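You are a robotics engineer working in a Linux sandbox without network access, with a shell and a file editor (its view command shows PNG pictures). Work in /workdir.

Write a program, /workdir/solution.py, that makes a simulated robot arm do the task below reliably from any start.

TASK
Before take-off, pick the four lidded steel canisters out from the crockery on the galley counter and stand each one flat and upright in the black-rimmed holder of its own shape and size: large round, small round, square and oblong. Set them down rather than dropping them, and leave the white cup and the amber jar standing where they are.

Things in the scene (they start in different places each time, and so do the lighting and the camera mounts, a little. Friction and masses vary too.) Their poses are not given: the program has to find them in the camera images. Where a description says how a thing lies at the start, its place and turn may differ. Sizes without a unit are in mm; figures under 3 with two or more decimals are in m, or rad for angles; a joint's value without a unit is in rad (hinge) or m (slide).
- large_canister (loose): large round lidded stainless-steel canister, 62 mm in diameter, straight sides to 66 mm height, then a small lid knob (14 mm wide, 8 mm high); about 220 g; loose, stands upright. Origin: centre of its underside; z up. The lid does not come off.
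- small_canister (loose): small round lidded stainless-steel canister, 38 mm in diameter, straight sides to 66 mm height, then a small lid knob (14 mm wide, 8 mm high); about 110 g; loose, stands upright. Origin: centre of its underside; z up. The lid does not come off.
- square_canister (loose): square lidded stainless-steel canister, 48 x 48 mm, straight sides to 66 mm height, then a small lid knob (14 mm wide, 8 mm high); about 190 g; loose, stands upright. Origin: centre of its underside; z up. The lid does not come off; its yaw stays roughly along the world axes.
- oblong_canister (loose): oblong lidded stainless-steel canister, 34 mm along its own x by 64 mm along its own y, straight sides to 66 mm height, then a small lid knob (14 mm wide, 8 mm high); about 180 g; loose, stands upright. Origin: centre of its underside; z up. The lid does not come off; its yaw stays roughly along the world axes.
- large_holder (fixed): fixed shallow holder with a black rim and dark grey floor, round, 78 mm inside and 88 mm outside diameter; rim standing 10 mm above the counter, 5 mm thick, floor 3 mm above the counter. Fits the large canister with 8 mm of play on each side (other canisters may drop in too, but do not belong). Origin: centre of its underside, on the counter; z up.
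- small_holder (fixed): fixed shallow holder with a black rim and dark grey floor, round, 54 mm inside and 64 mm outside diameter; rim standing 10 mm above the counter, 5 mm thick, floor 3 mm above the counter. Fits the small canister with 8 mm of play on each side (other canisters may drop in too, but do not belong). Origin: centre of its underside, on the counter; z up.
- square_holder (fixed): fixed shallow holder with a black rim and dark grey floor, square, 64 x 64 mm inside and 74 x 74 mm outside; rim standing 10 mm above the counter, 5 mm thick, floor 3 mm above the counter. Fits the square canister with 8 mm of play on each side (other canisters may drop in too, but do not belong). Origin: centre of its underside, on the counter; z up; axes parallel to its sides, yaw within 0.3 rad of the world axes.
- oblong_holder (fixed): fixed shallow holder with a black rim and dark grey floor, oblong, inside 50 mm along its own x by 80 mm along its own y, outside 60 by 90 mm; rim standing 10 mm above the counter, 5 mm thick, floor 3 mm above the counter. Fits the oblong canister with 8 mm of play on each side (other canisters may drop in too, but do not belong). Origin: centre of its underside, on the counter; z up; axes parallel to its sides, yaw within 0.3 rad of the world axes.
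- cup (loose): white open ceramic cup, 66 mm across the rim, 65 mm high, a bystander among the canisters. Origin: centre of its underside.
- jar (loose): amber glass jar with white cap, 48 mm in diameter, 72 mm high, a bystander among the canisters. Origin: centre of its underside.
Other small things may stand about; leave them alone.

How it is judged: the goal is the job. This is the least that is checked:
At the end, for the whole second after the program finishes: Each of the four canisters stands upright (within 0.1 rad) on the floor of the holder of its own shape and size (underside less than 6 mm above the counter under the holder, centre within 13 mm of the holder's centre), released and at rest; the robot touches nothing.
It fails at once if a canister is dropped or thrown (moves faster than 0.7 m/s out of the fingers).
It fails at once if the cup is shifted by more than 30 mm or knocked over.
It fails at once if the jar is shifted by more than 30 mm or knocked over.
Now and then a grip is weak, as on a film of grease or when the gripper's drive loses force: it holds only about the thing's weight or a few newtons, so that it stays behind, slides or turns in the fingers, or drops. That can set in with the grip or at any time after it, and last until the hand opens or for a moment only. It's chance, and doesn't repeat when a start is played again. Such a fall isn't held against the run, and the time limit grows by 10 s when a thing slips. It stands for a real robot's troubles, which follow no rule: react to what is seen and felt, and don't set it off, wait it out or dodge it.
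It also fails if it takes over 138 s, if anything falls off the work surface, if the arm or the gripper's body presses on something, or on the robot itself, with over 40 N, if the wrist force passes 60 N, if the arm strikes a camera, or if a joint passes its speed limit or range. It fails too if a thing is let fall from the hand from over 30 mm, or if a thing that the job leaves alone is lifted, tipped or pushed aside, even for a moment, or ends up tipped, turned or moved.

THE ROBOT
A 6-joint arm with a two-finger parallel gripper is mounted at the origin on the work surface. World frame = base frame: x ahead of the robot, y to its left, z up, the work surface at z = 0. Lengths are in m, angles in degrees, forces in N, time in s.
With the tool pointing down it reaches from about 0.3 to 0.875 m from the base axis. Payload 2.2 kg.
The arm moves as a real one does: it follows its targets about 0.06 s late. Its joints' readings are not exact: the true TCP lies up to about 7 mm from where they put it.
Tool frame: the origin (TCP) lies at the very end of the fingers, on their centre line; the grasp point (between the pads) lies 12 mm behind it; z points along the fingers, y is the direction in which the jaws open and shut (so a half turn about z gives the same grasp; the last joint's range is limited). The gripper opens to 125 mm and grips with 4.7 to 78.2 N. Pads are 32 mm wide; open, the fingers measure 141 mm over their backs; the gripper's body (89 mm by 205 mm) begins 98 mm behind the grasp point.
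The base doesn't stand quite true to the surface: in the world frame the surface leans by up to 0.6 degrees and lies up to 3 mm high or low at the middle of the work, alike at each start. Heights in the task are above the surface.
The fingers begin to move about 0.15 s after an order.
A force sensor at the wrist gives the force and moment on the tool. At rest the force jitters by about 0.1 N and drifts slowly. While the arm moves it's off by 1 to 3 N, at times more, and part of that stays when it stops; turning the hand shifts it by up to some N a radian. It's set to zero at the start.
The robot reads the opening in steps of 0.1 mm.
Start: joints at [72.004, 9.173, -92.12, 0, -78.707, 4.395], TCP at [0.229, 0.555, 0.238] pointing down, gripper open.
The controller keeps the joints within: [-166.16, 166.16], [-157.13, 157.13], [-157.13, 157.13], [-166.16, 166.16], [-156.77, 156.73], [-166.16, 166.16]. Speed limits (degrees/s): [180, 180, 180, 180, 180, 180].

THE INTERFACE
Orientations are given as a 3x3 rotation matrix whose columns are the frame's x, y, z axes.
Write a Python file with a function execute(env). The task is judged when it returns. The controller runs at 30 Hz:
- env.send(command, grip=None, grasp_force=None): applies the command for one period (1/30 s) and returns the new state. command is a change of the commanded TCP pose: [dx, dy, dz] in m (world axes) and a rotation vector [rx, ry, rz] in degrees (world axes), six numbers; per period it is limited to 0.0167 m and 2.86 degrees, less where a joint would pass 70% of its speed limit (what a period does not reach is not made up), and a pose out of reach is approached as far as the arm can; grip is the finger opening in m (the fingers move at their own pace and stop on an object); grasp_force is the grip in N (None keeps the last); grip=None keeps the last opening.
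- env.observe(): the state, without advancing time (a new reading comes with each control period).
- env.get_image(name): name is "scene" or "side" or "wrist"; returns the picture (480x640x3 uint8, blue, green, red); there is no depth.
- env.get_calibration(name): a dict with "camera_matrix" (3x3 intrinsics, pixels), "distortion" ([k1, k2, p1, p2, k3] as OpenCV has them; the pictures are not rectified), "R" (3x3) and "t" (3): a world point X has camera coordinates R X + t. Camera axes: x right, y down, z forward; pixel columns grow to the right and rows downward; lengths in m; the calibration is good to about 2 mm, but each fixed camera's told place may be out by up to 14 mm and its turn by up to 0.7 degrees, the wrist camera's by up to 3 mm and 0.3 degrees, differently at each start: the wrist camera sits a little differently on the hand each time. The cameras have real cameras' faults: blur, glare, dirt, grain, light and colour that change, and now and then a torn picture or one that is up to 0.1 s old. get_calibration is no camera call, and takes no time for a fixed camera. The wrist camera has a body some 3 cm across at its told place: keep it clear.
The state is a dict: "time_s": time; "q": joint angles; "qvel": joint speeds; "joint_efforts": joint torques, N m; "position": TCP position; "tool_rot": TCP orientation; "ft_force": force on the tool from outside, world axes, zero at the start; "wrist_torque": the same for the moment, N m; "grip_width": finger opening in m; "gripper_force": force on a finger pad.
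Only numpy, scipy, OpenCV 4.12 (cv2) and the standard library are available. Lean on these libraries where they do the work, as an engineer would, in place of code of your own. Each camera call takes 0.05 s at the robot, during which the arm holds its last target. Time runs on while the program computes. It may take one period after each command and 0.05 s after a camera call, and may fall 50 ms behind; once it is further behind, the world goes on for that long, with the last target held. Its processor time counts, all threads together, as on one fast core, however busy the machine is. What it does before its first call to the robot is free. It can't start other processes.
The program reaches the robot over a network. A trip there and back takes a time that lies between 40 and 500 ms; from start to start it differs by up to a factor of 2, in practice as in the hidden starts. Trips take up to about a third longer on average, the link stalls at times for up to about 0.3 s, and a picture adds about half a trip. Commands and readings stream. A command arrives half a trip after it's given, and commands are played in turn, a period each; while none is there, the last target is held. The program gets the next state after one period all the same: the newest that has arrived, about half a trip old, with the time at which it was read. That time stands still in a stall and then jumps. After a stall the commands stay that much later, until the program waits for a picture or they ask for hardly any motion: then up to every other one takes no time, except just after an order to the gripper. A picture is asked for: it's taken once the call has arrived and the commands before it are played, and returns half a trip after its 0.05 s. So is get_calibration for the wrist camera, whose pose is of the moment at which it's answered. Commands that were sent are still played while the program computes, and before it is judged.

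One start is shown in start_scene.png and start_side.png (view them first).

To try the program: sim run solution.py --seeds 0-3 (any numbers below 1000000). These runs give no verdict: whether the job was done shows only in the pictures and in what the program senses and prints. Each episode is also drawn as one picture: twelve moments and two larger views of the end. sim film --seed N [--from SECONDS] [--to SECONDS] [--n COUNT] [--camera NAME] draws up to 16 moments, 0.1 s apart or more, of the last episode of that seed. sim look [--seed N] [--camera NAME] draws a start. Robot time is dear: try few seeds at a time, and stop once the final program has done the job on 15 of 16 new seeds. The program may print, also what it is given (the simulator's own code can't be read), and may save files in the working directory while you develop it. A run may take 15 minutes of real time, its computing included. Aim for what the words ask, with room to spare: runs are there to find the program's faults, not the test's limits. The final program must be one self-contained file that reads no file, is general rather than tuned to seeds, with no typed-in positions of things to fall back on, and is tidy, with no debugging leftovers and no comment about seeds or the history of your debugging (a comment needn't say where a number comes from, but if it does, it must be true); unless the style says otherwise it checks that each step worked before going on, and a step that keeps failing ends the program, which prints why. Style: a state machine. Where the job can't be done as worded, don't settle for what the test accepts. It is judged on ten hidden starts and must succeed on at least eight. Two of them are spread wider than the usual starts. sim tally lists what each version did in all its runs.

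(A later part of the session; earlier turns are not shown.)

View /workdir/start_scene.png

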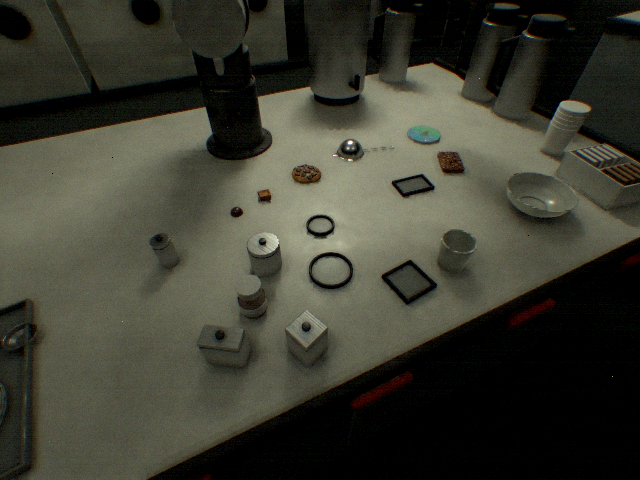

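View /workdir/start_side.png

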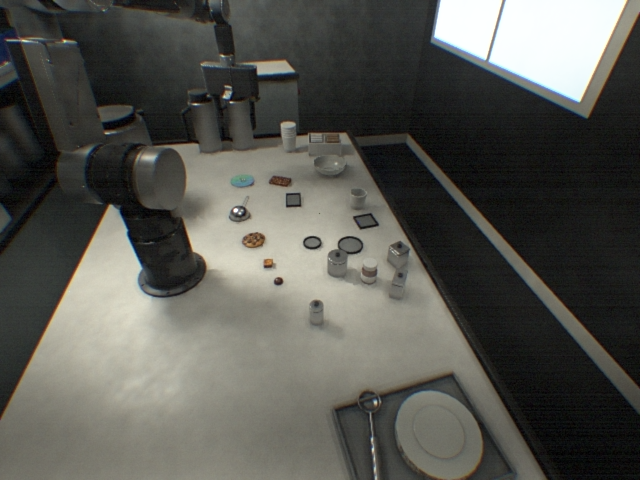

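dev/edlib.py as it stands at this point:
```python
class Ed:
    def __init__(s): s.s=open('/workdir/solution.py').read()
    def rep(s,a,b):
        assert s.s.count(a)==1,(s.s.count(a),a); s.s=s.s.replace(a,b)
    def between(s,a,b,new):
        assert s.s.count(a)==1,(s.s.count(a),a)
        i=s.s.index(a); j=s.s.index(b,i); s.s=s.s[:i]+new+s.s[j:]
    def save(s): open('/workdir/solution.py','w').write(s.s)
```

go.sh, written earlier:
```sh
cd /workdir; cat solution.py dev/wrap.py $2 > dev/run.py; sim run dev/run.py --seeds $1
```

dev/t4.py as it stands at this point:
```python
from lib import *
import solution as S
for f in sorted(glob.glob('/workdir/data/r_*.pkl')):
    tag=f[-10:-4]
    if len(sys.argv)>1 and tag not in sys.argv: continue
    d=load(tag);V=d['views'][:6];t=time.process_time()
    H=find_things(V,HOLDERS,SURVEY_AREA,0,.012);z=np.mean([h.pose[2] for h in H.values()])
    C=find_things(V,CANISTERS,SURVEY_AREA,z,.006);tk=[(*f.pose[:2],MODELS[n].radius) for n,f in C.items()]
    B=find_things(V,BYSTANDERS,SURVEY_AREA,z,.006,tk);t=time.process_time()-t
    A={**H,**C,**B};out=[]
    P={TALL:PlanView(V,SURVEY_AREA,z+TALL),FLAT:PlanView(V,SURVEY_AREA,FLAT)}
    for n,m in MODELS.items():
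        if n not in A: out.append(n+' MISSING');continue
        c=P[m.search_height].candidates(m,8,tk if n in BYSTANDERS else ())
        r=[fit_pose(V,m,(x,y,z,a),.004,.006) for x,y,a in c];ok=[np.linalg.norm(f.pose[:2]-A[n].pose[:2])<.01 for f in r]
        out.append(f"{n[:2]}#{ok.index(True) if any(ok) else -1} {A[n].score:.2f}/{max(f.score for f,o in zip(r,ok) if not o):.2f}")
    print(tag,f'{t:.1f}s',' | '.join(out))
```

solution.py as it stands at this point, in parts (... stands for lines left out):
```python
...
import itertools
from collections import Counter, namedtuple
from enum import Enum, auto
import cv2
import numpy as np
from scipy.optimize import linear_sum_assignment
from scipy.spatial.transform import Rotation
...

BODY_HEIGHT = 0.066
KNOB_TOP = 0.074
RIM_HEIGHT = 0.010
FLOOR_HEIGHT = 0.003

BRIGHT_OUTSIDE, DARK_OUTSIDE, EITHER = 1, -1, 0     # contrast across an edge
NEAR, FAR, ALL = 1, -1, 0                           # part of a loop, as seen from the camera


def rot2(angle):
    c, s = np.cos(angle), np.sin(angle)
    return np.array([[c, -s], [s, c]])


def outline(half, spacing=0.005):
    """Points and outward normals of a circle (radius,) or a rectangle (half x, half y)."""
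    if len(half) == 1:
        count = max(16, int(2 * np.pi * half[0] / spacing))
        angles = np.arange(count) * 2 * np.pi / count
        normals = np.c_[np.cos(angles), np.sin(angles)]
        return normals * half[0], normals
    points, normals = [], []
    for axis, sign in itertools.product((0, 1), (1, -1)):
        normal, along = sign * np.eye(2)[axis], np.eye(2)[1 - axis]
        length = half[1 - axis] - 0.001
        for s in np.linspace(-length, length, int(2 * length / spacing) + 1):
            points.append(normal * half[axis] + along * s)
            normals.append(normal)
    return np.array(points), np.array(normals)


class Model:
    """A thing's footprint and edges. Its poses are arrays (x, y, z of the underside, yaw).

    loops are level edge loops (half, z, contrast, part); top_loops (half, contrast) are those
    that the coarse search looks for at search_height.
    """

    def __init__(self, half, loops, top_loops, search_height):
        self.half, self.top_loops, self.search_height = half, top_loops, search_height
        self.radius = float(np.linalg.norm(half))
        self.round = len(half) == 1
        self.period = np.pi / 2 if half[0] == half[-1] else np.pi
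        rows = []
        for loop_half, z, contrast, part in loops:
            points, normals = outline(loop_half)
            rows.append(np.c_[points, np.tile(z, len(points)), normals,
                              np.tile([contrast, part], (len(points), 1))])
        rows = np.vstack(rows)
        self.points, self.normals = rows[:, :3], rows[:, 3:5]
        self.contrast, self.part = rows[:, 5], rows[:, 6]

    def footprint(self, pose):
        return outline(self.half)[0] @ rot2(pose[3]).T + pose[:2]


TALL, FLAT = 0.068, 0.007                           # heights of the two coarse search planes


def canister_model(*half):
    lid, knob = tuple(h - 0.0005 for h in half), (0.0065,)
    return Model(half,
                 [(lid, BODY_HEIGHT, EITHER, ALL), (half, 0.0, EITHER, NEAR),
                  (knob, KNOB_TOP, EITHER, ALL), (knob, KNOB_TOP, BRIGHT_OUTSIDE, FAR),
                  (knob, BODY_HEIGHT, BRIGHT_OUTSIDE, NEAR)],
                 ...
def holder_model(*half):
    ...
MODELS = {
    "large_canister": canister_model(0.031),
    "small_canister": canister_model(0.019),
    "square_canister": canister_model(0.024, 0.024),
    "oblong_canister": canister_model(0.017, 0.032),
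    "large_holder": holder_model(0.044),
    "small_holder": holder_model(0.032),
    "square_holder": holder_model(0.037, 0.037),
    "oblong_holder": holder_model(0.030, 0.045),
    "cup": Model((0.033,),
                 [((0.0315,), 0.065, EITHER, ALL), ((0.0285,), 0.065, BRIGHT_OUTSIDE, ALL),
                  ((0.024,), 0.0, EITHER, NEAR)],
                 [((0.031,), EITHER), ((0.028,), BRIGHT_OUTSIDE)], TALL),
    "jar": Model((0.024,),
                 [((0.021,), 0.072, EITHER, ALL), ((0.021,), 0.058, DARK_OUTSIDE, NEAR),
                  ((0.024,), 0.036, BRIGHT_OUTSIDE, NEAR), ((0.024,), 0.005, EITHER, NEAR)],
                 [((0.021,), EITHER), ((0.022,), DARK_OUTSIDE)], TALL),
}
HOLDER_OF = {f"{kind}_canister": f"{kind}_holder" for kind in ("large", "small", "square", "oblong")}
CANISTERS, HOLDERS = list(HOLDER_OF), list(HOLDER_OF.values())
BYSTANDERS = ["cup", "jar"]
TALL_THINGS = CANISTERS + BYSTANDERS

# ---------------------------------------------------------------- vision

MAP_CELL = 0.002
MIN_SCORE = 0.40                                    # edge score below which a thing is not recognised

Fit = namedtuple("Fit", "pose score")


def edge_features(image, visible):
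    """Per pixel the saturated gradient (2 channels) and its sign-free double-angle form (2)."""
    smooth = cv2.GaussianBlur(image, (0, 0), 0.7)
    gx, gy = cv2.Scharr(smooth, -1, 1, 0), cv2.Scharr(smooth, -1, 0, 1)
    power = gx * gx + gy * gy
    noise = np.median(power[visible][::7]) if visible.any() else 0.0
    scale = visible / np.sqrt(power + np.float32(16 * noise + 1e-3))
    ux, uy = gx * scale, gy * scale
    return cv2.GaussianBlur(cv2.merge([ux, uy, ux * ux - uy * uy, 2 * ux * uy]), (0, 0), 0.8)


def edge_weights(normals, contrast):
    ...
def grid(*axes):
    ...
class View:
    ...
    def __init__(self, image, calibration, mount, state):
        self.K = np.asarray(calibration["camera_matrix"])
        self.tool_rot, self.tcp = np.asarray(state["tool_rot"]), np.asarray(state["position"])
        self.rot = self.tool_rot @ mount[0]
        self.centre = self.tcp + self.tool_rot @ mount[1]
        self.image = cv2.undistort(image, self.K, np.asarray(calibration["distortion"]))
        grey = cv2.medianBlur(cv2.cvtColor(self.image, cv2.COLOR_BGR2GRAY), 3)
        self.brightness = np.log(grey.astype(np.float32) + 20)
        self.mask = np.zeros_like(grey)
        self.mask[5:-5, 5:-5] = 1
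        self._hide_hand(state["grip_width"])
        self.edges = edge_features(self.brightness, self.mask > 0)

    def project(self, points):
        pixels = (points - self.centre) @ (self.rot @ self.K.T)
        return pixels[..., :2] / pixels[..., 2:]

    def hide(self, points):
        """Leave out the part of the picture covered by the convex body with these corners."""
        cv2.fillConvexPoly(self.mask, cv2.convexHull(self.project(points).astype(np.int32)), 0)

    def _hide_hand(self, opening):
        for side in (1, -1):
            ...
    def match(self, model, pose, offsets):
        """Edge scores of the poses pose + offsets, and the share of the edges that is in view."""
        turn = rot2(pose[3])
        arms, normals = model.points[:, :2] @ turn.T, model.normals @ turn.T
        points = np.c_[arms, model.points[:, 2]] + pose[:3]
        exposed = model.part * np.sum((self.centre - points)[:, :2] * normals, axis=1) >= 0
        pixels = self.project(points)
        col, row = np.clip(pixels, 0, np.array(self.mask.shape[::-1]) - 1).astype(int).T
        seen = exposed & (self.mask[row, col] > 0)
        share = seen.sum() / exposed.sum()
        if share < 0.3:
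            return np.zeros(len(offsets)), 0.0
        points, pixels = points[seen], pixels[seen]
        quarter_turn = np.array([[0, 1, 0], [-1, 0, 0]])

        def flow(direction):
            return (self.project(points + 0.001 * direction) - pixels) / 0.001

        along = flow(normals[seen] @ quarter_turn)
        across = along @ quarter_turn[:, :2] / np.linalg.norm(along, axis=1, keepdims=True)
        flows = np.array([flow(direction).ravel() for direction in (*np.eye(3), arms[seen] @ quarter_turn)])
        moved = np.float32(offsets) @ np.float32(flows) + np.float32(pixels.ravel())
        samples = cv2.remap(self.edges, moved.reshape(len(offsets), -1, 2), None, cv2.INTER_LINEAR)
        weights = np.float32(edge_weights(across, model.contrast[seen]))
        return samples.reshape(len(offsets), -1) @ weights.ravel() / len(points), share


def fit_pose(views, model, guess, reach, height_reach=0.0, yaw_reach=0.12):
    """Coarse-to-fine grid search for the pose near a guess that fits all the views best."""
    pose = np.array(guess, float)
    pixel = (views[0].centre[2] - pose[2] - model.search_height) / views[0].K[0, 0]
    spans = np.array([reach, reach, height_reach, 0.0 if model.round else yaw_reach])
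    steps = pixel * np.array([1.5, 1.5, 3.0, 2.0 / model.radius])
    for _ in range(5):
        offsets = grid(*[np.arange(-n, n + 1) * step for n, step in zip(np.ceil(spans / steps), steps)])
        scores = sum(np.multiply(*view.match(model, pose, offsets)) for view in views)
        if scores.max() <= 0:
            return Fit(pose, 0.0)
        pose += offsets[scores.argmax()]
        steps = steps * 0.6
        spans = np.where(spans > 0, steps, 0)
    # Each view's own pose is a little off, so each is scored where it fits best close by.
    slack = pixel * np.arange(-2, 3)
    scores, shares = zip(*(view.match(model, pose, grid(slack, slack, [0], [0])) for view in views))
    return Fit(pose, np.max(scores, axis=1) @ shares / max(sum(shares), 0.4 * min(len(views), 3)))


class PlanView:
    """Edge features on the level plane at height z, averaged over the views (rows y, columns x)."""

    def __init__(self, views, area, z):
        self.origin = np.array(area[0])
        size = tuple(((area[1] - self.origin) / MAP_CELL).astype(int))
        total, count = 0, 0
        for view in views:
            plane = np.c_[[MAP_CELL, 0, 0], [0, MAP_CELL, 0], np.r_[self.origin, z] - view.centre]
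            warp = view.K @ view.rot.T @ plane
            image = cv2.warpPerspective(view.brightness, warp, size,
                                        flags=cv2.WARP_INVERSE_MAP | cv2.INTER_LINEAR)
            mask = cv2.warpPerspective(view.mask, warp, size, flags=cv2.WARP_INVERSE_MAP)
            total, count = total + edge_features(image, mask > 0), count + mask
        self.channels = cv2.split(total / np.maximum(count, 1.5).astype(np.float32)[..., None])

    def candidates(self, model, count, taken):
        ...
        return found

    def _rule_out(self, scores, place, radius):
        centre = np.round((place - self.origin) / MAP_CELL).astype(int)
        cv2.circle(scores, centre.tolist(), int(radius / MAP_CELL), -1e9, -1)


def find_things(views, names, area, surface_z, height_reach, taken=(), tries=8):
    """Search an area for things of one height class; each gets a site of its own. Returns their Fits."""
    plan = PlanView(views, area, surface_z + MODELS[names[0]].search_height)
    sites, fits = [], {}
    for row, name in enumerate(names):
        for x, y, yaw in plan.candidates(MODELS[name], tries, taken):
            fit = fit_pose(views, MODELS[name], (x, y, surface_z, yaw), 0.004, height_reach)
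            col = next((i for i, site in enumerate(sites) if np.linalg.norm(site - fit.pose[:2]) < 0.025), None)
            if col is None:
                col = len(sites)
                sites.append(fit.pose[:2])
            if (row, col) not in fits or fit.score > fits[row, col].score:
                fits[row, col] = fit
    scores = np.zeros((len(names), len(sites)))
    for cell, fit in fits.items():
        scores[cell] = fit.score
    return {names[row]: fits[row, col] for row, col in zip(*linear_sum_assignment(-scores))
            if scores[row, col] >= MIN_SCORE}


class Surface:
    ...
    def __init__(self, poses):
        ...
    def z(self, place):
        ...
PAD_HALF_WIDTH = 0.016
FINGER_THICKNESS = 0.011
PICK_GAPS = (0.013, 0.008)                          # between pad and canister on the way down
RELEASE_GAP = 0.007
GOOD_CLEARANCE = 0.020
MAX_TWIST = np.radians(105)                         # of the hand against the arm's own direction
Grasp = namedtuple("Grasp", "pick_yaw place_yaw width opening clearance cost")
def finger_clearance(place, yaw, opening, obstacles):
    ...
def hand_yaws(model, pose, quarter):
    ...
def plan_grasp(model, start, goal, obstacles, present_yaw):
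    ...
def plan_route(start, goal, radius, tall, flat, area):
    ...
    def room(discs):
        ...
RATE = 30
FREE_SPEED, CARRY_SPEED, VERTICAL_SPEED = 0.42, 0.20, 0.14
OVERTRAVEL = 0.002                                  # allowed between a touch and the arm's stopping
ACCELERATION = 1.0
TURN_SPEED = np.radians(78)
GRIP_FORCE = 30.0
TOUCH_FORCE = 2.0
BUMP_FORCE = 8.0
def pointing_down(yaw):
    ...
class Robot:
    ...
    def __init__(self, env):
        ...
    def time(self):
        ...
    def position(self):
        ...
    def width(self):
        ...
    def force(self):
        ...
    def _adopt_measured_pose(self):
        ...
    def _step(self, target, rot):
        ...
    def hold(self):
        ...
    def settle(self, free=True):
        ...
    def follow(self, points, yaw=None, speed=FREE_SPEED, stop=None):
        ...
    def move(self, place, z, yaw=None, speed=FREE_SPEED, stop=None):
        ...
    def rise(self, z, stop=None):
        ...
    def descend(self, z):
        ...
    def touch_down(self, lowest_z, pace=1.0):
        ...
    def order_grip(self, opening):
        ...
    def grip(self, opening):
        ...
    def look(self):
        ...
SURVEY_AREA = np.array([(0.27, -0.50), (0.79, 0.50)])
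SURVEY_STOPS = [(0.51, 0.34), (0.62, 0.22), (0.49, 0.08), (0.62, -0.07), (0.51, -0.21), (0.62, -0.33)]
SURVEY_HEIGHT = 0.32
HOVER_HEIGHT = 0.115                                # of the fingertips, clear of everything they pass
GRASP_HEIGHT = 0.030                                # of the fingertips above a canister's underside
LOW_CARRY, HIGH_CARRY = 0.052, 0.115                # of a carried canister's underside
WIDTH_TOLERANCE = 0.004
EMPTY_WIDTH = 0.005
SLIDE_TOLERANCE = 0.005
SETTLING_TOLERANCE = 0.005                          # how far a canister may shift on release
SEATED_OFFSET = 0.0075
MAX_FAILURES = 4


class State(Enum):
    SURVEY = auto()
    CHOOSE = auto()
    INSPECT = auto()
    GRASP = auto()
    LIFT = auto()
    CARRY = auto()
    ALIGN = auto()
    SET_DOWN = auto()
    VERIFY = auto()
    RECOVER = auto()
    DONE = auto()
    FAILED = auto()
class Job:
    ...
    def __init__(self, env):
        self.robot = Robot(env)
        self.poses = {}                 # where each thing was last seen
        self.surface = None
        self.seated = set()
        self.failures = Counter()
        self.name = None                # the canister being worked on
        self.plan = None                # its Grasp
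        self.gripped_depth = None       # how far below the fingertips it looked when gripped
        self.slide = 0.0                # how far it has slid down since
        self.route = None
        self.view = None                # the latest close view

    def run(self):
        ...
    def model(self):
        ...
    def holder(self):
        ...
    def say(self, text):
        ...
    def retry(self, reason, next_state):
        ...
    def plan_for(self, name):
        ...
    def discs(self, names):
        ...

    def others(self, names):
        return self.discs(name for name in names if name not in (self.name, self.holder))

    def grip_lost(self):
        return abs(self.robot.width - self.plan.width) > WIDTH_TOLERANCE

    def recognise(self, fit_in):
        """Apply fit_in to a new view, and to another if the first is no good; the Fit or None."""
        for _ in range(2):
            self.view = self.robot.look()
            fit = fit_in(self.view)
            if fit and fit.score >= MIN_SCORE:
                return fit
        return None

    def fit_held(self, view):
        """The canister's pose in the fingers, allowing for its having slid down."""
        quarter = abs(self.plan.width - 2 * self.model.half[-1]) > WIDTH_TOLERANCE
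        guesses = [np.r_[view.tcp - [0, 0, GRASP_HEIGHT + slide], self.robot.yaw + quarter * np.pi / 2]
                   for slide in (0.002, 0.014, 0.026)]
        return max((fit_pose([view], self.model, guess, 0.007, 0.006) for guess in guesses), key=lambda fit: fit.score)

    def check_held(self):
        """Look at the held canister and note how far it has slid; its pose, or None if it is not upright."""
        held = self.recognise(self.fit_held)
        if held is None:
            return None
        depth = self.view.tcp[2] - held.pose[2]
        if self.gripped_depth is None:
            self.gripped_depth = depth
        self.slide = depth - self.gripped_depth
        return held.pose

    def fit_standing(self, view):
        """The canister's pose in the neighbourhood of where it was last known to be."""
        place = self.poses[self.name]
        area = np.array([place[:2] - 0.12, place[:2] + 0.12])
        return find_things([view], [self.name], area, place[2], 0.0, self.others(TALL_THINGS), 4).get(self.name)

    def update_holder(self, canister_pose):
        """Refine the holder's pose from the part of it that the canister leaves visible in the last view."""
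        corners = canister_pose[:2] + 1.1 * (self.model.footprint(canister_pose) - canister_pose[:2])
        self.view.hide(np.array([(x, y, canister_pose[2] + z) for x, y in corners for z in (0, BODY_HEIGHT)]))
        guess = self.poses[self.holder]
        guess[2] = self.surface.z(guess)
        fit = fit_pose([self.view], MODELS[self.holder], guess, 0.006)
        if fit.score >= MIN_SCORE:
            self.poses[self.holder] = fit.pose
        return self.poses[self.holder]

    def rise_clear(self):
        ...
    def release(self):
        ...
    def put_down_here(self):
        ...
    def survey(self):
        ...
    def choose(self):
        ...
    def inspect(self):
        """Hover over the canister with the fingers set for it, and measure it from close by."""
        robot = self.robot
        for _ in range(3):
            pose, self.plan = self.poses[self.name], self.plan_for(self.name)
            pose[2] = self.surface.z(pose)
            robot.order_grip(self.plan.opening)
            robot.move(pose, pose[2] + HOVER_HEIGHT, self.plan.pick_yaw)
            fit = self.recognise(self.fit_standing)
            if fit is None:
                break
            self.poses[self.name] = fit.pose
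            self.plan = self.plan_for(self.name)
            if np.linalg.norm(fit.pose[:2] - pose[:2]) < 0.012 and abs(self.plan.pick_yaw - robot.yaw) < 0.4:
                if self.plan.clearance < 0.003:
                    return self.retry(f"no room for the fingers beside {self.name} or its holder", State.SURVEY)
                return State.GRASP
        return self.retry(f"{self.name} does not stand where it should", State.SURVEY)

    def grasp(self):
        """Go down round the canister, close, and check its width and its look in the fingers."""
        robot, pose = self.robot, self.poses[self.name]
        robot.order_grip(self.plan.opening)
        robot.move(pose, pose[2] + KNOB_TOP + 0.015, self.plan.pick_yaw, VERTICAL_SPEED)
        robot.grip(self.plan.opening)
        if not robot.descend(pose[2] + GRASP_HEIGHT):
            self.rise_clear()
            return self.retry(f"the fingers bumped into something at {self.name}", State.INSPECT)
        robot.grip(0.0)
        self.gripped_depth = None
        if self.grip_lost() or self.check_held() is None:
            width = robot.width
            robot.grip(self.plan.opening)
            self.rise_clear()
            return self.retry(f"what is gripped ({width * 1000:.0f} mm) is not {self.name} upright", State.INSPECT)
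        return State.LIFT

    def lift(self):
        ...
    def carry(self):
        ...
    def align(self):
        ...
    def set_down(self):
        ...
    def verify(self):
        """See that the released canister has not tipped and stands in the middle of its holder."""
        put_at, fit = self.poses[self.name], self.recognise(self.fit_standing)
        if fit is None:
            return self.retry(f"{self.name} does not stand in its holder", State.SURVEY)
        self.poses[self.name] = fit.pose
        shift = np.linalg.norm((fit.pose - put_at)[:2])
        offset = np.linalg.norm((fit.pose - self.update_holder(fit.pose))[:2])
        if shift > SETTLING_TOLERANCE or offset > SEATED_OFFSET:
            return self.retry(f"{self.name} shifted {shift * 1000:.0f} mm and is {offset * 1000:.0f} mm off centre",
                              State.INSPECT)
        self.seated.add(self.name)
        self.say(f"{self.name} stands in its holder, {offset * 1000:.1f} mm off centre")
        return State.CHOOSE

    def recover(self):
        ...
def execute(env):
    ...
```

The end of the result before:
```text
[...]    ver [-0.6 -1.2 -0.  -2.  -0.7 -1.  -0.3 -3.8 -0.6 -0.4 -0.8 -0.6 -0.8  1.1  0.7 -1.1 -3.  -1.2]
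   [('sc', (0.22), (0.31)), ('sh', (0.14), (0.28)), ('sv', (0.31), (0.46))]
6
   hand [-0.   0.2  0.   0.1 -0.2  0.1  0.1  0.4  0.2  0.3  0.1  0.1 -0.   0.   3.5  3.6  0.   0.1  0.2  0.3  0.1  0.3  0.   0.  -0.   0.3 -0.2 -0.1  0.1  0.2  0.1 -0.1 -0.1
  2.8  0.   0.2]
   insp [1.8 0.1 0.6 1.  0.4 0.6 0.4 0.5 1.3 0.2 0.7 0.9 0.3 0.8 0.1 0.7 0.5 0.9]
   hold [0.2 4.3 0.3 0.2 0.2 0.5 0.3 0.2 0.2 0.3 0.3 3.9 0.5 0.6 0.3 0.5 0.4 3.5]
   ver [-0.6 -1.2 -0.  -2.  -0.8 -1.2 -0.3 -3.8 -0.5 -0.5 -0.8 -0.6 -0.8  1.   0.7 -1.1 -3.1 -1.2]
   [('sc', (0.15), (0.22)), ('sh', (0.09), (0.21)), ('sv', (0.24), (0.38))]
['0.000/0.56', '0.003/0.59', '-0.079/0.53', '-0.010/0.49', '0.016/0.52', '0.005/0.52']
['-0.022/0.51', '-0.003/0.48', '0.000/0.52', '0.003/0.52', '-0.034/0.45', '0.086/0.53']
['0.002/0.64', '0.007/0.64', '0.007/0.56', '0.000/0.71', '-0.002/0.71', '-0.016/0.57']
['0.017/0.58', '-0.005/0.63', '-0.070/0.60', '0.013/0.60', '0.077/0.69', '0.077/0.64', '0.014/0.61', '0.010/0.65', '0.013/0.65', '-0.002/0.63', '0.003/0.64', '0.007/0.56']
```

```bash
cd /workdir; cat > dev/ed3.py <<'E'
from edlib import *
e=Ed()
e.between('    loops are level edge','        self.radius =','''    loops are level edge loops (half, z, contrast, part); top_loops (half, contrast) are those
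    that the coarse search looks for.
    """

    def __init__(self, half, loops, top_loops, kind):
        self.half, self.top_loops, self.kind = half, top_loops, kind
''')
e.rep('''TALL, FLAT = 0.068, 0.007                           # heights of the two coarse search planes

''','')
e.rep('''NEAR, FAR, ALL = 1, -1, 0                           # part of a loop, as seen from the camera
''','''NEAR, FAR, ALL = 1, -1, 0                           # part of a loop, as seen from the camera

# The plane in which a thing's top is searched for, the gradient below which its edges fade out (steel on
# grey is faint, but a black rim must win over its own shadow) and the edge score that counts as recognised.
Kind = namedtuple("Kind", "search_height faint_gradient min_score")
TALL = Kind(0.068, 0.1, 0.42)
FLAT = Kind(0.007, 3.5, 0.28)
''')
e.rep("MIN_SCORE = 0.40                                    # edge score below which a thing is not recognised\n","")
e.rep("def edge_features(image, visible):","def edge_features(image, visible, kind):")
e.rep("16 * noise + 1e-3","16 * noise + kind.faint_gradient ** 2")
e.rep("self.edges = edge_features(self.brightness, self.mask > 0)","self.edges = {kind: edge_features(self.brightness, self.mask > 0, kind) for kind in (TALL, FLAT)}")
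e.rep("cv2.remap(self.edges,","cv2.remap(self.edges[model.kind],")
e.rep("    def hide(self, points):",'''    def pixel_size(self, z):
        return (self.centre[2] - z) / self.K[0, 0]

    def hide(self, points):''')
e.rep("(views[0].centre[2] - pose[2] - model.search_height) / views[0].K[0, 0]","views[0].pixel_size(pose[2] + model.kind.search_height)")
e.rep('''"""Edge features on the level plane at height z, averaged over the views (rows y, columns x)."""

    def __init__(self, views, area, z):
        self.origin = np.array(area[0])''','''"""Edge features in a level search plane, averaged over the views (rows are y, columns x)."""

    def __init__(self, views, area, surface_z, kind):
        self.origin, z = np.array(area[0]), surface_z + kind.search_height''')
e.rep('''            image = cv2.warpPerspective(view.brightness, warp, size,
                                        flags=cv2.WARP_INVERSE_MAP | cv2.INTER_LINEAR)''','''            image = cv2.GaussianBlur(view.brightness, (0, 0), 0.3 * MAP_CELL / view.pixel_size(z))
            image = cv2.warpPerspective(image, warp, size, flags=cv2.WARP_INVERSE_MAP | cv2.INTER_LINEAR)''')
e.rep("edge_features(image, mask > 0)","edge_features(image, mask > 0, kind)")
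e.rep('''things of one height class; each gets a site of its own. Returns their Fits."""
    plan = PlanView(views, area, surface_z + MODELS[names[0]].search_height)''','''things of one Kind; each gets a site of its own. Returns their Fits."""
    kind = MODELS[names[0]].kind
    plan = PlanView(views, area, surface_z, kind)''')
e.rep("(x, y, surface_z, yaw), 0.004, height_reach)","(x, y, surface_z, yaw), 0.004 if height_reach else 0.010, height_reach)")
e.rep("if scores[row, col] >= MIN_SCORE}","if scores[row, col] >= kind.min_score}")
e.rep("yaw_reach=0.12","yaw_reach=0.15")
e.rep("        self.gripped_depth = None       # how far below the fingertips it looked when gripped\n","        self.gripped_at = None          # where its underside was seen in the tool frame when gripped\n")
e.between("    def recognise","    def update_holder",'''    def see_held(self):
        """Look at the held canister and note how far it has slid; its pose, or None if it is not upright."""
        quarter = abs(self.plan.width - 2 * self.model.half[-1]) > WIDTH_TOLERANCE
        yaw = self.robot.yaw + quarter * np.pi / 2
        for _ in range(LOOKS):
            view = self.view = self.robot.look()
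            if self.gripped_at is None:
                fit = fit_pose([view], self.model, np.r_[view.tcp - [0, 0, GRASP_HEIGHT], yaw], 0.008, 0.0, 0.0)
            else:
                place = view.tcp + view.tool_rot @ self.gripped_at
                fit = max((fit_pose([view], self.model, np.r_[place - [0, 0, slide], yaw], 0.0005, 0.006, 0.0)
                           for slide in (0.003, 0.015, 0.027)), key=lambda fit: fit.score)
            if fit.score >= MIN_HELD_SCORE:
                in_hand = view.tool_rot.T @ (fit.pose[:3] - view.tcp)
                if self.gripped_at is None:
                    self.gripped_at = in_hand
                self.slide = in_hand[2] - self.gripped_at[2]
                return fit.pose
        return None

    def see_standing(self):
        """Look for the canister around where it was last known to be; its pose, or None."""
        place = self.poses[self.name]
        area = np.array([place[:2] - 0.12, place[:2] + 0.12])
        for _ in range(LOOKS):
            self.view = self.robot.look()
            found = find_things([self.view], [self.name], area, place[2], 0.0, self.others(TALL_THINGS), 4)
            if found:
                return found[self.name].pose
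        return None

''')
e.rep("guess, 0.006)\n        if fit.score >= MIN_SCORE:","guess, 0.006, yaw_reach=0.03)\n        if fit.score >= FLAT.min_score:")
e.between("            fit = self.recognise(self.fit_standing)\n            if","                if self.plan.clearance",'''            seen = self.see_standing()
            if seen is None:
                break
            self.poses[self.name] = seen
            self.plan = self.plan_for(self.name)
            if np.linalg.norm(seen[:2] - pose[:2]) < 0.012 and abs(self.plan.pick_yaw - robot.yaw) < 0.4:
''')
e.rep("self.gripped_depth = None\n        if self.grip_lost() or self.check_held()","self.gripped_at = None\n        if self.grip_lost() or self.see_held()")
e.s=e.s.replace("check_held","see_held")
e.between("        put_at, fit =","        if shift >",'''        put_at, seen = self.poses[self.name], self.see_standing()
        if seen is None:
            return self.retry(f"{self.name} does not stand in its holder", State.SURVEY)
        self.poses[self.name] = seen
        shift = np.linalg.norm((seen - put_at)[:2])
        offset = np.linalg.norm((seen - self.update_holder(seen))[:2])
''')
e.rep("MAX_FAILURES = 4","MIN_HELD_SCORE = 0.33\nLOOKS = 2                                           # pictures tried before a thing counts as not seen\nMAX_FAILURES = 4")
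e.save()
w=open('dev/wrap.py').read()
i=w.index('_fh=');j=w.index('_td=')
w=w[:i]+'''_fh=Job.see_held
def _see_held(s):
    p=_fh(s);v=s.view
    print('     held',None if p is None else ((v.tool_rot.T@(p[:3]-v.tcp))*1e3,'%.2f'%fit_pose([v],s.model,p,0,0,0).score),f'w{s.robot.width*1e3:.1f} z{v.tcp[2]*1e3:.0f} clr{s.plan.clearance*1e3:.0f}'); return p
Job.see_held=_see_held
'''+w[j:]
open('dev/wrap.py','w').write(w)
E
PYTHONPATH=dev python3 dev/ed3.py; sed -i 's/PlanView(V,SURVEY_AREA,z+TALL),FLAT:PlanView(V,SURVEY_AREA,FLAT)/PlanView(V,SURVEY_AREA,z,TALL),FLAT:PlanView(V,SURVEY_AREA,0,FLAT)/; s/P\[m.search_height\]/P[m.kind]/; s/    print(tag,f.{t:.1f}s.,\(.*\))$/    print(tag,f"{t:.1f}s",\1,"\\n     ",[round(float(A[n].pose[2]-Surface([a.pose for a in A.values()]).z(A[n].pose))*1e3,1) for n in MODELS],Surface([a.pose for a in A.values()]).slope,Surface([a.pose for a in A.values()]).z(np.array([.55,0])).round(4))/' dev/t4.py; python3 dev/t4.py
```

```text
75e431 4.5s la#0 0.69/0.49 | sm#0 0.69/0.46 | sq#0 0.62/0.38 | ob#0 0.66/0.40 | la#0 0.71/0.21 | sm#0 0.65/0.30 | sq#0 0.60/0.32 | ob#0 0.59/0.33 | cu#0 0.74/0.38 | ja#0 0.72/0.30 
      [-0.1, 1.4, -3.7, 0.9, 3.2, -1.5, -1.1, -0.8, 1.4, 0.3] [-0.0013  0.0085] -0.0031
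951295 4.4s la#0 0.65/0.45 | sm#0 0.59/0.46 | sq#0 0.57/0.35 | ob#0 0.54/0.39 | la#0 0.61/0.18 | sm#0 0.58/0.26 | sq#0 0.55/0.27 | ob#0 0.54/0.27 | cu#0 0.69/0.44 | ja#0 0.63/0.14 
      [1.1, -1.3, 1.0, 0.3, 0.1, -1.7, 1.1, -1.2, 0.7, -0.1] [-0.0046  0.0063] -0.0039
9c40ef 4.5s la#0 0.66/0.45 | sm#0 0.59/0.46 | sq#0 0.58/0.34 | ob#0 0.55/0.40 | la#0 0.61/0.18 | sm#0 0.58/0.26 | sq#0 0.55/0.27 | ob#0 0.54/0.27 | cu#0 0.69/0.43 | ja#0 0.63/0.13 
      [0.7, -1.3, 0.7, 0.5, 0.5, -1.3, 1.0, -1.5, 0.8, -0.1] [-0.005   0.0066] -0.0037
b3fea5 4.4s la#0 0.69/0.46 | sm#0 0.67/0.44 | sq#0 0.61/0.39 | ob#0 0.62/0.37 | la#0 0.64/0.20 | sm#0 0.55/0.27 | sq#0 0.57/0.31 | ob#0 0.60/0.33 | cu#0 0.71/0.38 | ja#0 0.73/0.31 
      [1.2, 0.8, 2.0, -1.6, -1.0, -0.8, -0.3, -1.7, 1.2, 0.1] [-0.0019  0.0042] -0.0053
dee9a7 4.7s la#0 0.69/0.46 | sm#0 0.65/0.50 | sq#0 0.64/0.39 | ob#0 0.60/0.40 | la#0 0.62/0.19 | sm#0 0.69/0.26 | sq#0 0.62/0.29 | ob#0 0.55/0.29 | cu#0 0.75/0.43 | ja#0 0.66/0.22 
      [0.3, 1.0, -0.0, 0.6, -2.2, -0.6, 1.4, -0.4, -1.0, 0.9] [-0.0029  0.0084] -0.0063
efcd04 4.4s la#0 0.69/0.50 | sm#0 0.69/0.47 | sq#0 0.65/0.38 | ob#0 0.66/0.39 | la#0 0.72/0.21 | sm#0 0.65/0.30 | sq#0 0.60/0.33 | ob#0 0.59/0.33 | cu#0 0.74/0.38 | ja#0 0.72/0.30 
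      [-0.1, 1.1, 1.7, 0.8, 0.9, -2.5, -1.4, -0.2, 0.8, -1.0] [-0.0083  0.0092] -0.0026
f05bf5 4.2s la#0 0.70/0.46 | sm#0 0.67/0.44 | sq#0 0.61/0.38 | ob#0 0.62/0.38 | la#0 0.64/0.20 | sm#0 0.55/0.27 | sq#0 0.56/0.32 | ob#0 0.60/0.32 | cu#0 0.70/0.38 | ja#0 0.72/0.31 
      [1.0, 0.6, 2.0, -1.2, -0.9, -0.9, -0.5, -1.3, 1.2, -0.1] [-0.0019  0.0049] -0.0051
```

```bash
cd /workdir; sed -i 's/taken=(), tries=8/taken=(), tries=5/; s/FLAT = Kind(0.007, 3.5, 0.28)/FLAT = Kind(0.007, 3.5, 0.30)/' solution.py; sh dev/go.sh 5-10
```

```text
seed 5: ran (42.38 s, 4.74 s of it while the program computed)
  peaks (forces smoothed over 0.04 s; joint_speed as a share of its limit): {'wrist_N': 4.72, 'joint_speed': 0.26}
  printed:
         find {'lader': '420 -106 -6.0 0.00 s0.67', 'smder': '549 -12 -5.1 0.00 s0.66', 'sqder': '485 363 -4.6 1.47 s0.66', 'obder': '661 229 -7.6 0.13 s0.61'}
         find {'later': '569 -172 -6.2 0.00 s0.44', 'smter': '663 121 -11.9 0.00 s0.43', 'sqter': '667 -101 -7.3 1.40 s0.58', 'obter': '428 193 -5.2 0.50 s0.67'}
         find {'jajar': '648 -287 -9.9 0.00 s0.68'}
    [  10.8 s] SURVEY failed: cannot find cup
         find {'later': '662 124 -6.5 0.00 s0.67', 'sqter': '667 -101 -7.3 1.38 s0.59', 'obter': '427 193 -6.7 0.50 s0.66'}
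    [  21.0 s] SURVEY failed: cannot find small_canister
         find {'later': '569 -173 -6.5 0.00 s0.45', 'sqter': '667 -100 -7.6 1.41 s0.58', 'obter': '427 193 -6.1 0.51 s0.66'}
    [  30.4 s] SURVEY failed: cannot find small_canister
         find {'later': '569 -173 -6.1 0.00 s0.45', 'smter': '663 123 -11.4 0.00 s0.43', 'sqter': '667 -101 -7.4 1.40 s0.58', 'obter': '427 193 -6.1 0.50 s0.66'}
         find {'jajar': '648 -287 -8.8 0.00 s0.68'}
    [  39.8 s] SURVEY failed: cannot find cup
    [  39.8 s] giving up: SURVEY failed 4 times
    saved 41c7f3 trip 0.083
seed 6: ran (72.81 s, 2.17 s of it while the program computed)
  peaks (forces smoothed over 0.04 s; joint_speed as a share of its limit): {'wrist_N': 8.81, 'joint_speed': 0.36}
  printed:
         find {'lader': '559 276 -1.1 0.00 s0.54', 'smder': '683 -100 -5.0 0.00 s0.58', 'sqder': '386 189 2.3 0.03 s0.58', 'obder': '648 167 -0.5 -0.08 s0.54'}
         find {'later': '475 81 -0.6 0.00 s0.57', 'smter': '498 -201 -4.4 0.00 s0.58', 'sqter': '611 -321 -6.2 0.51 s0.59', 'obter': '360 364 1.6 0.17 s0.57'}
         find {'cucup': '427 -253 -3.0 0.00 s0.61', 'jajar': '590 -146 -3.5 0.00 s0.64'}
         find {'smter': '497 -201 -3.6 0.00 s0.57'}
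         held (array([ 0.4,  0.4, 30. ]), '0.55') w37.4 z27 clr21
         held (array([-0.9,  0.5, 32. ]), '0.65') w37.4 z79 clr21
         held (array([-0.8,  0.6, 32.2]), '0.55') w37.4 z77 clr21
         holder moved [-2.4 -2.9  0. ] score 0.35 share 0.53
         touch above lowest 8.8 [ 0.5 -0.5  0.1]
         find {'smter': '681 -102 -1.3 0.00 s0.53'}
         holder moved [0. 0. 0.] score 0.38 share 0.67
    [  26.0 s] small_canister stands in its holder, 0.9 mm off centre
         find {'later': '475 81 -1.0 0.00 s0.56'}
         held (array([ 0.7,  0.1, 30. ]), '0.57') w61.6 z30 clr162
         held (array([-0.5,  0.4, 32.7]), '0.62') w61.6 z82 clr162
         held (array([-0.6,  0.2, 32.7]), '0.64') w61.6 z81 clr162
         holder moved [-0.6 -2.2  0. ] score 0.42 share 0.52
         touch above lowest 8.0 [-0.3 -0.8  0.5]
         find {'later': '561 274 3.0 0.00 s0.53'}
         holder moved [0.1 0.3 0. ] score 0.41 share 0.55
    [  39.2 s] large_canister stands in its holder, 2.3 mm off centre
         find {'obter': '364 364 2.4 0.18 s0.53'}
         held (array([ 1.4, -0.2, 30. ]), '0.52') w64.1 z33 clr62
         held (array([ 1.2, -0.1, 30.4]), '0.50') w64.1 z85 clr62
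         held (array([ 0.2,  0.1, 32.2]), '0.52') w64.1 z80 clr62
         holder moved [-0.8 -2.4  0.6] score 0.39 share 0.46
         touch above lowest 11.3 [ 0.7 -0.5 -2.4]
         find {'obter': '645 164 1.3 -0.06 s0.51'}
         holder moved [0.  0.3 0. ] score 0.46 share 0.54
    [  53.6 s] oblong_canister stands in its holder, 1.5 mm off centre
         find {'sqter': '610 -323 -5.6 0.51 s0.72'}
         held (array([ 0.3,  0.4, 30. ]), '0.59') w47.9 z26 clr104
         held (array([-1.2,  0.8, 33.3]), '0.63') w47.9 z77 clr104
         held (array([-1. ,  1.1, 33.3]), '0.67') w47.9 z82 clr104
         holder moved [-1.6 -1.   0.8] score 0.41 share 0.46
         touch above lowest 6.2 [-0.1 -0.8  1.1]
         find {'sqter': '387 190 3.7 0.05 s0.64'}
         holder moved [-0.3  0.5  0. ] score 0.46 share 0.70
    [  71.3 s] square_canister stands in its holder, 3.6 mm off centre
    [  71.3 s] all four canisters stand in their holders
    saved a7a912 trip 0.075
seed 7: ran (76.89 s, 2.17 s of it while the program computed)
  peaks (forces smoothed over 0.04 s; joint_speed as a share of its limit): {'wrist_N': 9.45, 'joint_speed': 0.34}
  printed:
         find {'lader': '420 -187 -5.3 0.00 s0.66', 'smder': '502 20 -3.4 0.00 s0.60', 'sqder': '596 191 -3.2 1.41 s0.53', 'obder': '452 207 -0.8 2.95 s0.55'}
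         find {'later': '564 -94 -3.2 0.00 s0.68', 'smter': '583 -186 -4.6 0.00 s0.71', 'sqter': '624 96 -2.1 1.45 s0.60', 'obter': '524 -335 -4.0 0.24 s0.64'}
         find {'cucup': '435 105 0.6 0.00 s0.65', 'jajar': '579 287 -1.5 0.00 s0.70'}
         find {'smter': '584 -186 -4.2 0.00 s0.68'}
         held (array([ 0.9, -1.3, 30. ]), '0.63') w37.4 z26 clr19
         held (array([-0.1, -1.1, 32.1]), '0.70') w37.4 z79 clr19
         held (array([-0.3, -1.1, 32.7]), '0.64') w37.4 z79 clr19
         holder moved [-0.8  0.1  0. ] score 0.49 share 0.55
         touch above lowest 8.3 [ 0.4 -0.6 -0.6]
         find {'smter': '501 20 0.4 0.00 s0.63'}
         holder moved [-0.2 -0.2  0. ] score 0.49 share 0.64
    [  28.9 s] small_canister stands in its holder, 0.7 mm off centre
         find {'sqter': '626 94 -2.6 1.42 s0.62'}
         held (array([ 1.7, -1.4, 30. ]), '0.66') w47.9 z28 clr28
         held (array([ 0.6, -1.1, 32.7]), '0.69') w47.9 z80 clr28
         held (array([ 0.5, -1.4, 32.9]), '0.66') w47.9 z80 clr28
         holder moved [ 2.7 -1.2 -0.2] score 0.46 share 0.46
         touch above lowest 8.3 [ 0.1 -0.5 -2.2]
         find {'sqter': '599 189 1.1 1.40 s0.67'}
         holder moved [-0.4 -0.1  0.5] score 0.48 share 0.58
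    [  42.4 s] square_canister stands in its holder, 0.9 mm off centre
         find {'later': '565 -94 -3.5 0.00 s0.67'}
         held (array([-0.1, -1.4, 30. ]), '0.58') w61.6 z27 clr63
         held (array([-1.3, -1.1, 33.1]), '0.69') w61.6 z79 clr63
         held (array([-1.3, -1.1, 33.3]), '0.61') w61.6 z78 clr63
         holder moved [-0.2  2.7  0. ] score 0.46 share 0.50
         touch above lowest 8.7 [ 0.1 -1.2 -3.1]
         find {'later': '419 -184 -0.5 0.00 s0.63'}
         holder moved [-3.1 -2.2  0. ] score 0.49 share 0.53
    [  57.0 s] large_canister stands in its holder, 3.9 mm off centre
         find {'obter': '521 -336 -4.9 0.24 s0.67'}
         held (array([ 0.7, -1.2, 30. ]), '0.61') w64.0 z26 clr21
         held (array([-0.8, -0.9, 33.2]), '0.70') w64.0 z78 clr21
         held (array([-0.4, -0.8, 32.7]), '0.63') w64.0 z80 clr21
         holder moved [2.  0.1 0.2] score 0.47 share 0.49
         touch above lowest 8.1 [ 0.  -0.9 -2.1]
         find {'obter': '454 208 1.8 2.95 s0.61'}
         holder moved [-1.6  0.3  0. ] score 0.52 share 0.51
    [  75.4 s] oblong_canister stands in its holder, 2.2 mm off centre
    [  75.4 s] all four canisters stand in their holders
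    saved a4de18 trip 0.142
seed 8: ran (42.33 s, 5.06 s of it while the program computed)
  peaks (forces smoothed over 0.04 s; joint_speed as a share of its limit): {'wrist_N': 4.69, 'joint_speed': 0.26}
  printed:
         find {'lader': '618 -98 -5.6 0.00 s0.63', 'smder': '561 -378 -7.3 0.00 s0.69', 'sqder': '403 -142 -4.7 1.50 s0.68', 'obder': '468 164 0.0 2.88 s0.63'}
         find {'later': '540 -168 -5.5 0.00 s0.43', 'smter': '644 72 -3.2 0.00 s0.70', 'sqter': '639 211 -2.0 1.23 s0.64', 'obter': '556 323 -3.4 2.93 s0.63'}
         find {'jajar': '453 -7 -2.9 0.00 s0.61'}
    [  10.4 s] SURVEY failed: cannot find cup
         find {'later': '541 -169 -5.6 0.00 s0.42', 'smter': '644 72 -3.7 0.00 s0.71', 'sqter': '639 211 -2.4 1.23 s0.63', 'obter': '557 323 -3.3 2.91 s0.63'}
         find {'jajar': '453 -7 -3.3 0.00 s0.61'}
    [  20.7 s] SURVEY failed: cannot find cup
         find {'smter': '644 72 -2.9 0.00 s0.69', 'sqter': '639 211 -2.2 1.26 s0.64', 'obter': '556 323 -3.2 2.94 s0.64'}
    [  30.4 s] SURVEY failed: cannot find large_canister
         find {'later': '541 -169 -5.5 0.00 s0.43', 'smter': '644 72 -3.7 0.00 s0.70', 'sqter': '639 211 -2.9 1.24 s0.64', 'obter': '557 323 -3.4 2.94 s0.63'}
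         find {'jajar': '453 -7 -3.2 0.00 s0.61'}
    [  39.8 s] SURVEY failed: cannot find cup
    [  39.8 s] giving up: SURVEY failed 4 times
    saved c69565 trip 0.083
seed 9: ran (73.88 s, 2.3 s of it while the program computed)
  peaks (forces smoothed over 0.04 s; joint_speed as a share of its limit): {'wrist_N': 9.34, 'joint_speed': 0.52}
  printed:
         find {'lader': '408 -200 -6.5 0.00 s0.64', 'smder': '524 -37 -5.2 0.00 s0.61', 'sqder': '653 136 -3.8 1.32 s0.55', 'obder': '528 -207 -5.1 3.00 s0.53'}
         find {'later': '701 4 -4.0 0.00 s0.67', 'smter': '462 208 -1.2 0.00 s0.71', 'sqter': '409 307 -4.6 1.24 s0.62', 'obter': '458 70 -2.1 0.50 s0.70'}
         find {'cucup': '616 -243 -4.4 0.00 s0.77', 'jajar': '561 248 -1.7 0.00 s0.70'}
         find {'later': '701 3 -3.6 0.00 s0.55'}
         held (array([ 0.1,  1. , 30. ]), '0.45') w61.6 z27 clr159
         held (array([-1.2,  0.9, 32.9]), '0.56') w61.6 z79 clr159
         held (array([-1.2,  1. , 33.3]), '0.54') w61.6 z76 clr159
         holder moved [-2.2  2.1  0. ] score 0.45 share 0.46
         touch above lowest 10.5 [-0.2 -1.1 -2.7]
         find {'later': '406 -198 -2.4 0.00 s0.70'}
         holder moved [ 0.4 -0.1  0. ] score 0.44 share 0.56
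    [  27.4 s] large_canister stands in its holder, 0.2 mm off centre
         find {'smter': '462 208 -3.1 0.00 s0.66'}
         held (array([-0.7,  0.7, 30. ]), '0.49') w37.4 z28 clr34
         held (array([-2. ,  0.9, 32.9]), '0.59') w37.4 z80 clr34
         held (array([-2. ,  0.9, 33.1]), '0.56') w37.4 z77 clr34
         holder moved [-1.8  0.7  0. ] score 0.48 share 0.52
         touch above lowest 8.9 [-0.3 -0.8 -1.4]
         find {'smter': '523 -36 -1.2 0.00 s0.65'}
         holder moved [ 0.4 -0.4  0. ] score 0.38 share 0.67
    [  41.9 s] small_canister stands in its holder, 0.7 mm off centre
         find {'obter': '456 71 -3.8 0.50 s0.70'}
         held (array([-0.6,  0.9, 30. ]), '0.54') w33.9 z27 clr24
         held (array([-2.1,  1.1, 33.3]), '0.65') w33.9 z79 clr24
         held (array([-1.7,  1.1, 32.7]), '0.66') w33.9 z77 clr24
         holder moved [-2.7  1.7  0.2] score 0.48 share 0.44
         touch above lowest 8.3 [-1.2 -0.1 -0.7]
         find {'obter': '526 -206 -2.1 2.99 s0.67'}
         holder moved [ 0.5  0.9 -0.3] score 0.46 share 0.64
    [  56.7 s] oblong_canister stands in its holder, 2.6 mm off centre
         find {'sqter': '411 305 -2.7 1.27 s0.63'}
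         held (array([ 0.8,  0.8, 30. ]), '0.59') w47.9 z28 clr86
         held (array([-0.5,  0.9, 32.2]), '0.61') w47.9 z80 clr86
         held (array([-0.6,  0.7, 32.2]), '0.59') w47.9 z79 clr86
         holder moved [-3.7 -3.5  0. ] score 0.33 share 0.41
         touch above lowest 7.8 [-0.6 -0.7 -0.5]
         find {'sqter': '650 133 0.0 1.33 s0.59'}
         holder moved [ 0.6 -0.3 -0.1] score 0.38 share 0.66
    [  72.4 s] square_canister stands in its holder, 0.4 mm off centre
    [  72.4 s] all four canisters stand in their holders
    saved 1a8fee trip 0.092
seed 10: ran (76.02 s, 2.45 s of it while the program computed)
  peaks (forces smoothed over 0.04 s; joint_speed as a share of its limit): {'wrist_N': 10.68, 'joint_speed': 0.62}
  printed:
         find {'lader': '622 -134 -9.9 0.00 s0.62', 'smder': '496 -237 -9.0 0.00 s0.68', 'sqder': '400 191 -5.1 1.36 s0.66', 'obder': '425 -336 -9.5 0.11 s0.67'}
         find {'later': '616 249 -4.0 0.00 s0.64', 'smter': '542 -86 -8.6 0.00 s0.66', 'sqter': '547 -6 -4.4 0.09 s0.58', 'obter': '615 -359 -10.0 2.93 s0.60'}
         find {'cucup': '624 112 -4.2 0.00 s0.75', 'jajar': '485 137 -3.6 0.00 s0.76'}
         find {'obter': '613 -360 -10.3 2.98 s0.67'}
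         held (array([ 0.1, -2.6, 30. ]), '0.54') w64.0 z21 clr206
         held (array([-1.2, -2.5, 31.8]), '0.60') w64.0 z73 clr206
         held (array([ 1.4, -2.4, 28.2]), '0.57') w64.0 z72 clr206
         holder moved [-3.5  0.7 -0.1] score 0.46 share 0.45
         touch above lowest 9.8 [ 0.2 -0.4 -2.4]
         find {'obter': '419 -335 -6.8 0.12 s0.67'}
         holder moved [-0.5  0.4  0. ] score 0.46 share 0.53
    [  27.1 s] oblong_canister stands in its holder, 2.5 mm off centre
         find {'smter': '540 -90 -7.3 0.00 s0.74'}
         held (array([ 0.3, -2.7, 30. ]), '0.65') w37.4 z24 clr28
         held (array([-0.8, -2.3, 32.2]), '0.74') w37.4 z75 clr28
         held (array([-0.9, -2.3, 32.7]), '0.63') w37.4 z74 clr28
         holder moved [-3.6 -4.7  0. ] score 0.53 share 0.49
         touch above lowest 10.2 [-0.2 -0.5  0. ]
         find {'smter': '491 -241 -5.8 0.00 s0.74'}
         holder moved [-0.1  0.7  0. ] score 0.51 share 0.66
    [  41.2 s] small_canister stands in its holder, 0.5 mm off centre
         find {'sqter': '547 -8 -6.4 0.08 s0.65'}
         held (array([ 1.2, -2.2, 30. ]), '0.52') w47.9 z24 clr55
         held (array([-0.1, -1.9, 32.2]), '0.56') w47.9 z76 clr55
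         held (array([-0.1, -2.2, 32.2]), '0.64') w47.9 z77 clr55
         holder moved [-1.2  0.4  0.4] score 0.47 share 0.44
         touch above lowest 7.7 [-0.1 -0.7  0.2]
         find {'sqter': '399 192 -1.1 1.38 s0.62'}
         holder moved [-0.2  0.1  0.2] score 0.50 share 0.61
    [  56.8 s] square_canister stands in its holder, 1.4 mm off centre
         find {'later': '618 248 -3.7 0.00 s0.52'}
         held (array([ 1.5, -2.9, 30. ]), '0.50') w61.6 z27 clr46
         held (array([ 0.3, -2.7, 32.2]), '0.59') w61.6 z142 clr46
         held (array([ 0.3, -2.7, 32.7]), '0.50') w61.6 z137 clr46
         holder moved [-1.3 -1.   0. ] score 0.53 share 0.54
         touch above lowest 11.3 [-1.6  0.1  5. ]
         find {'later': '621 -136 -4.9 0.00 s0.59'}
         holder moved [-0.6  0.3  0. ] score 0.49 share 0.56
    [  74.6 s] large_canister stands in its holder, 0.9 mm off centre
    [  74.6 s] all four canisters stand in their holders
    saved 92e17c trip 0.142
seed 5 drawn, picture: /workdir/pics/film_19_5.png
seed 6 drawn, picture: /workdir/pics/film_19_6.png
seed 7 drawn, picture: /workdir/pics/film_19_7.png
seed 8 drawn, picture: /workdir/pics/film_19_8.png
seed 9 drawn, picture: /workdir/pics/film_19_9.png
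seed 10 drawn, picture: /workdir/pics/film_19_10.png
6 run
```

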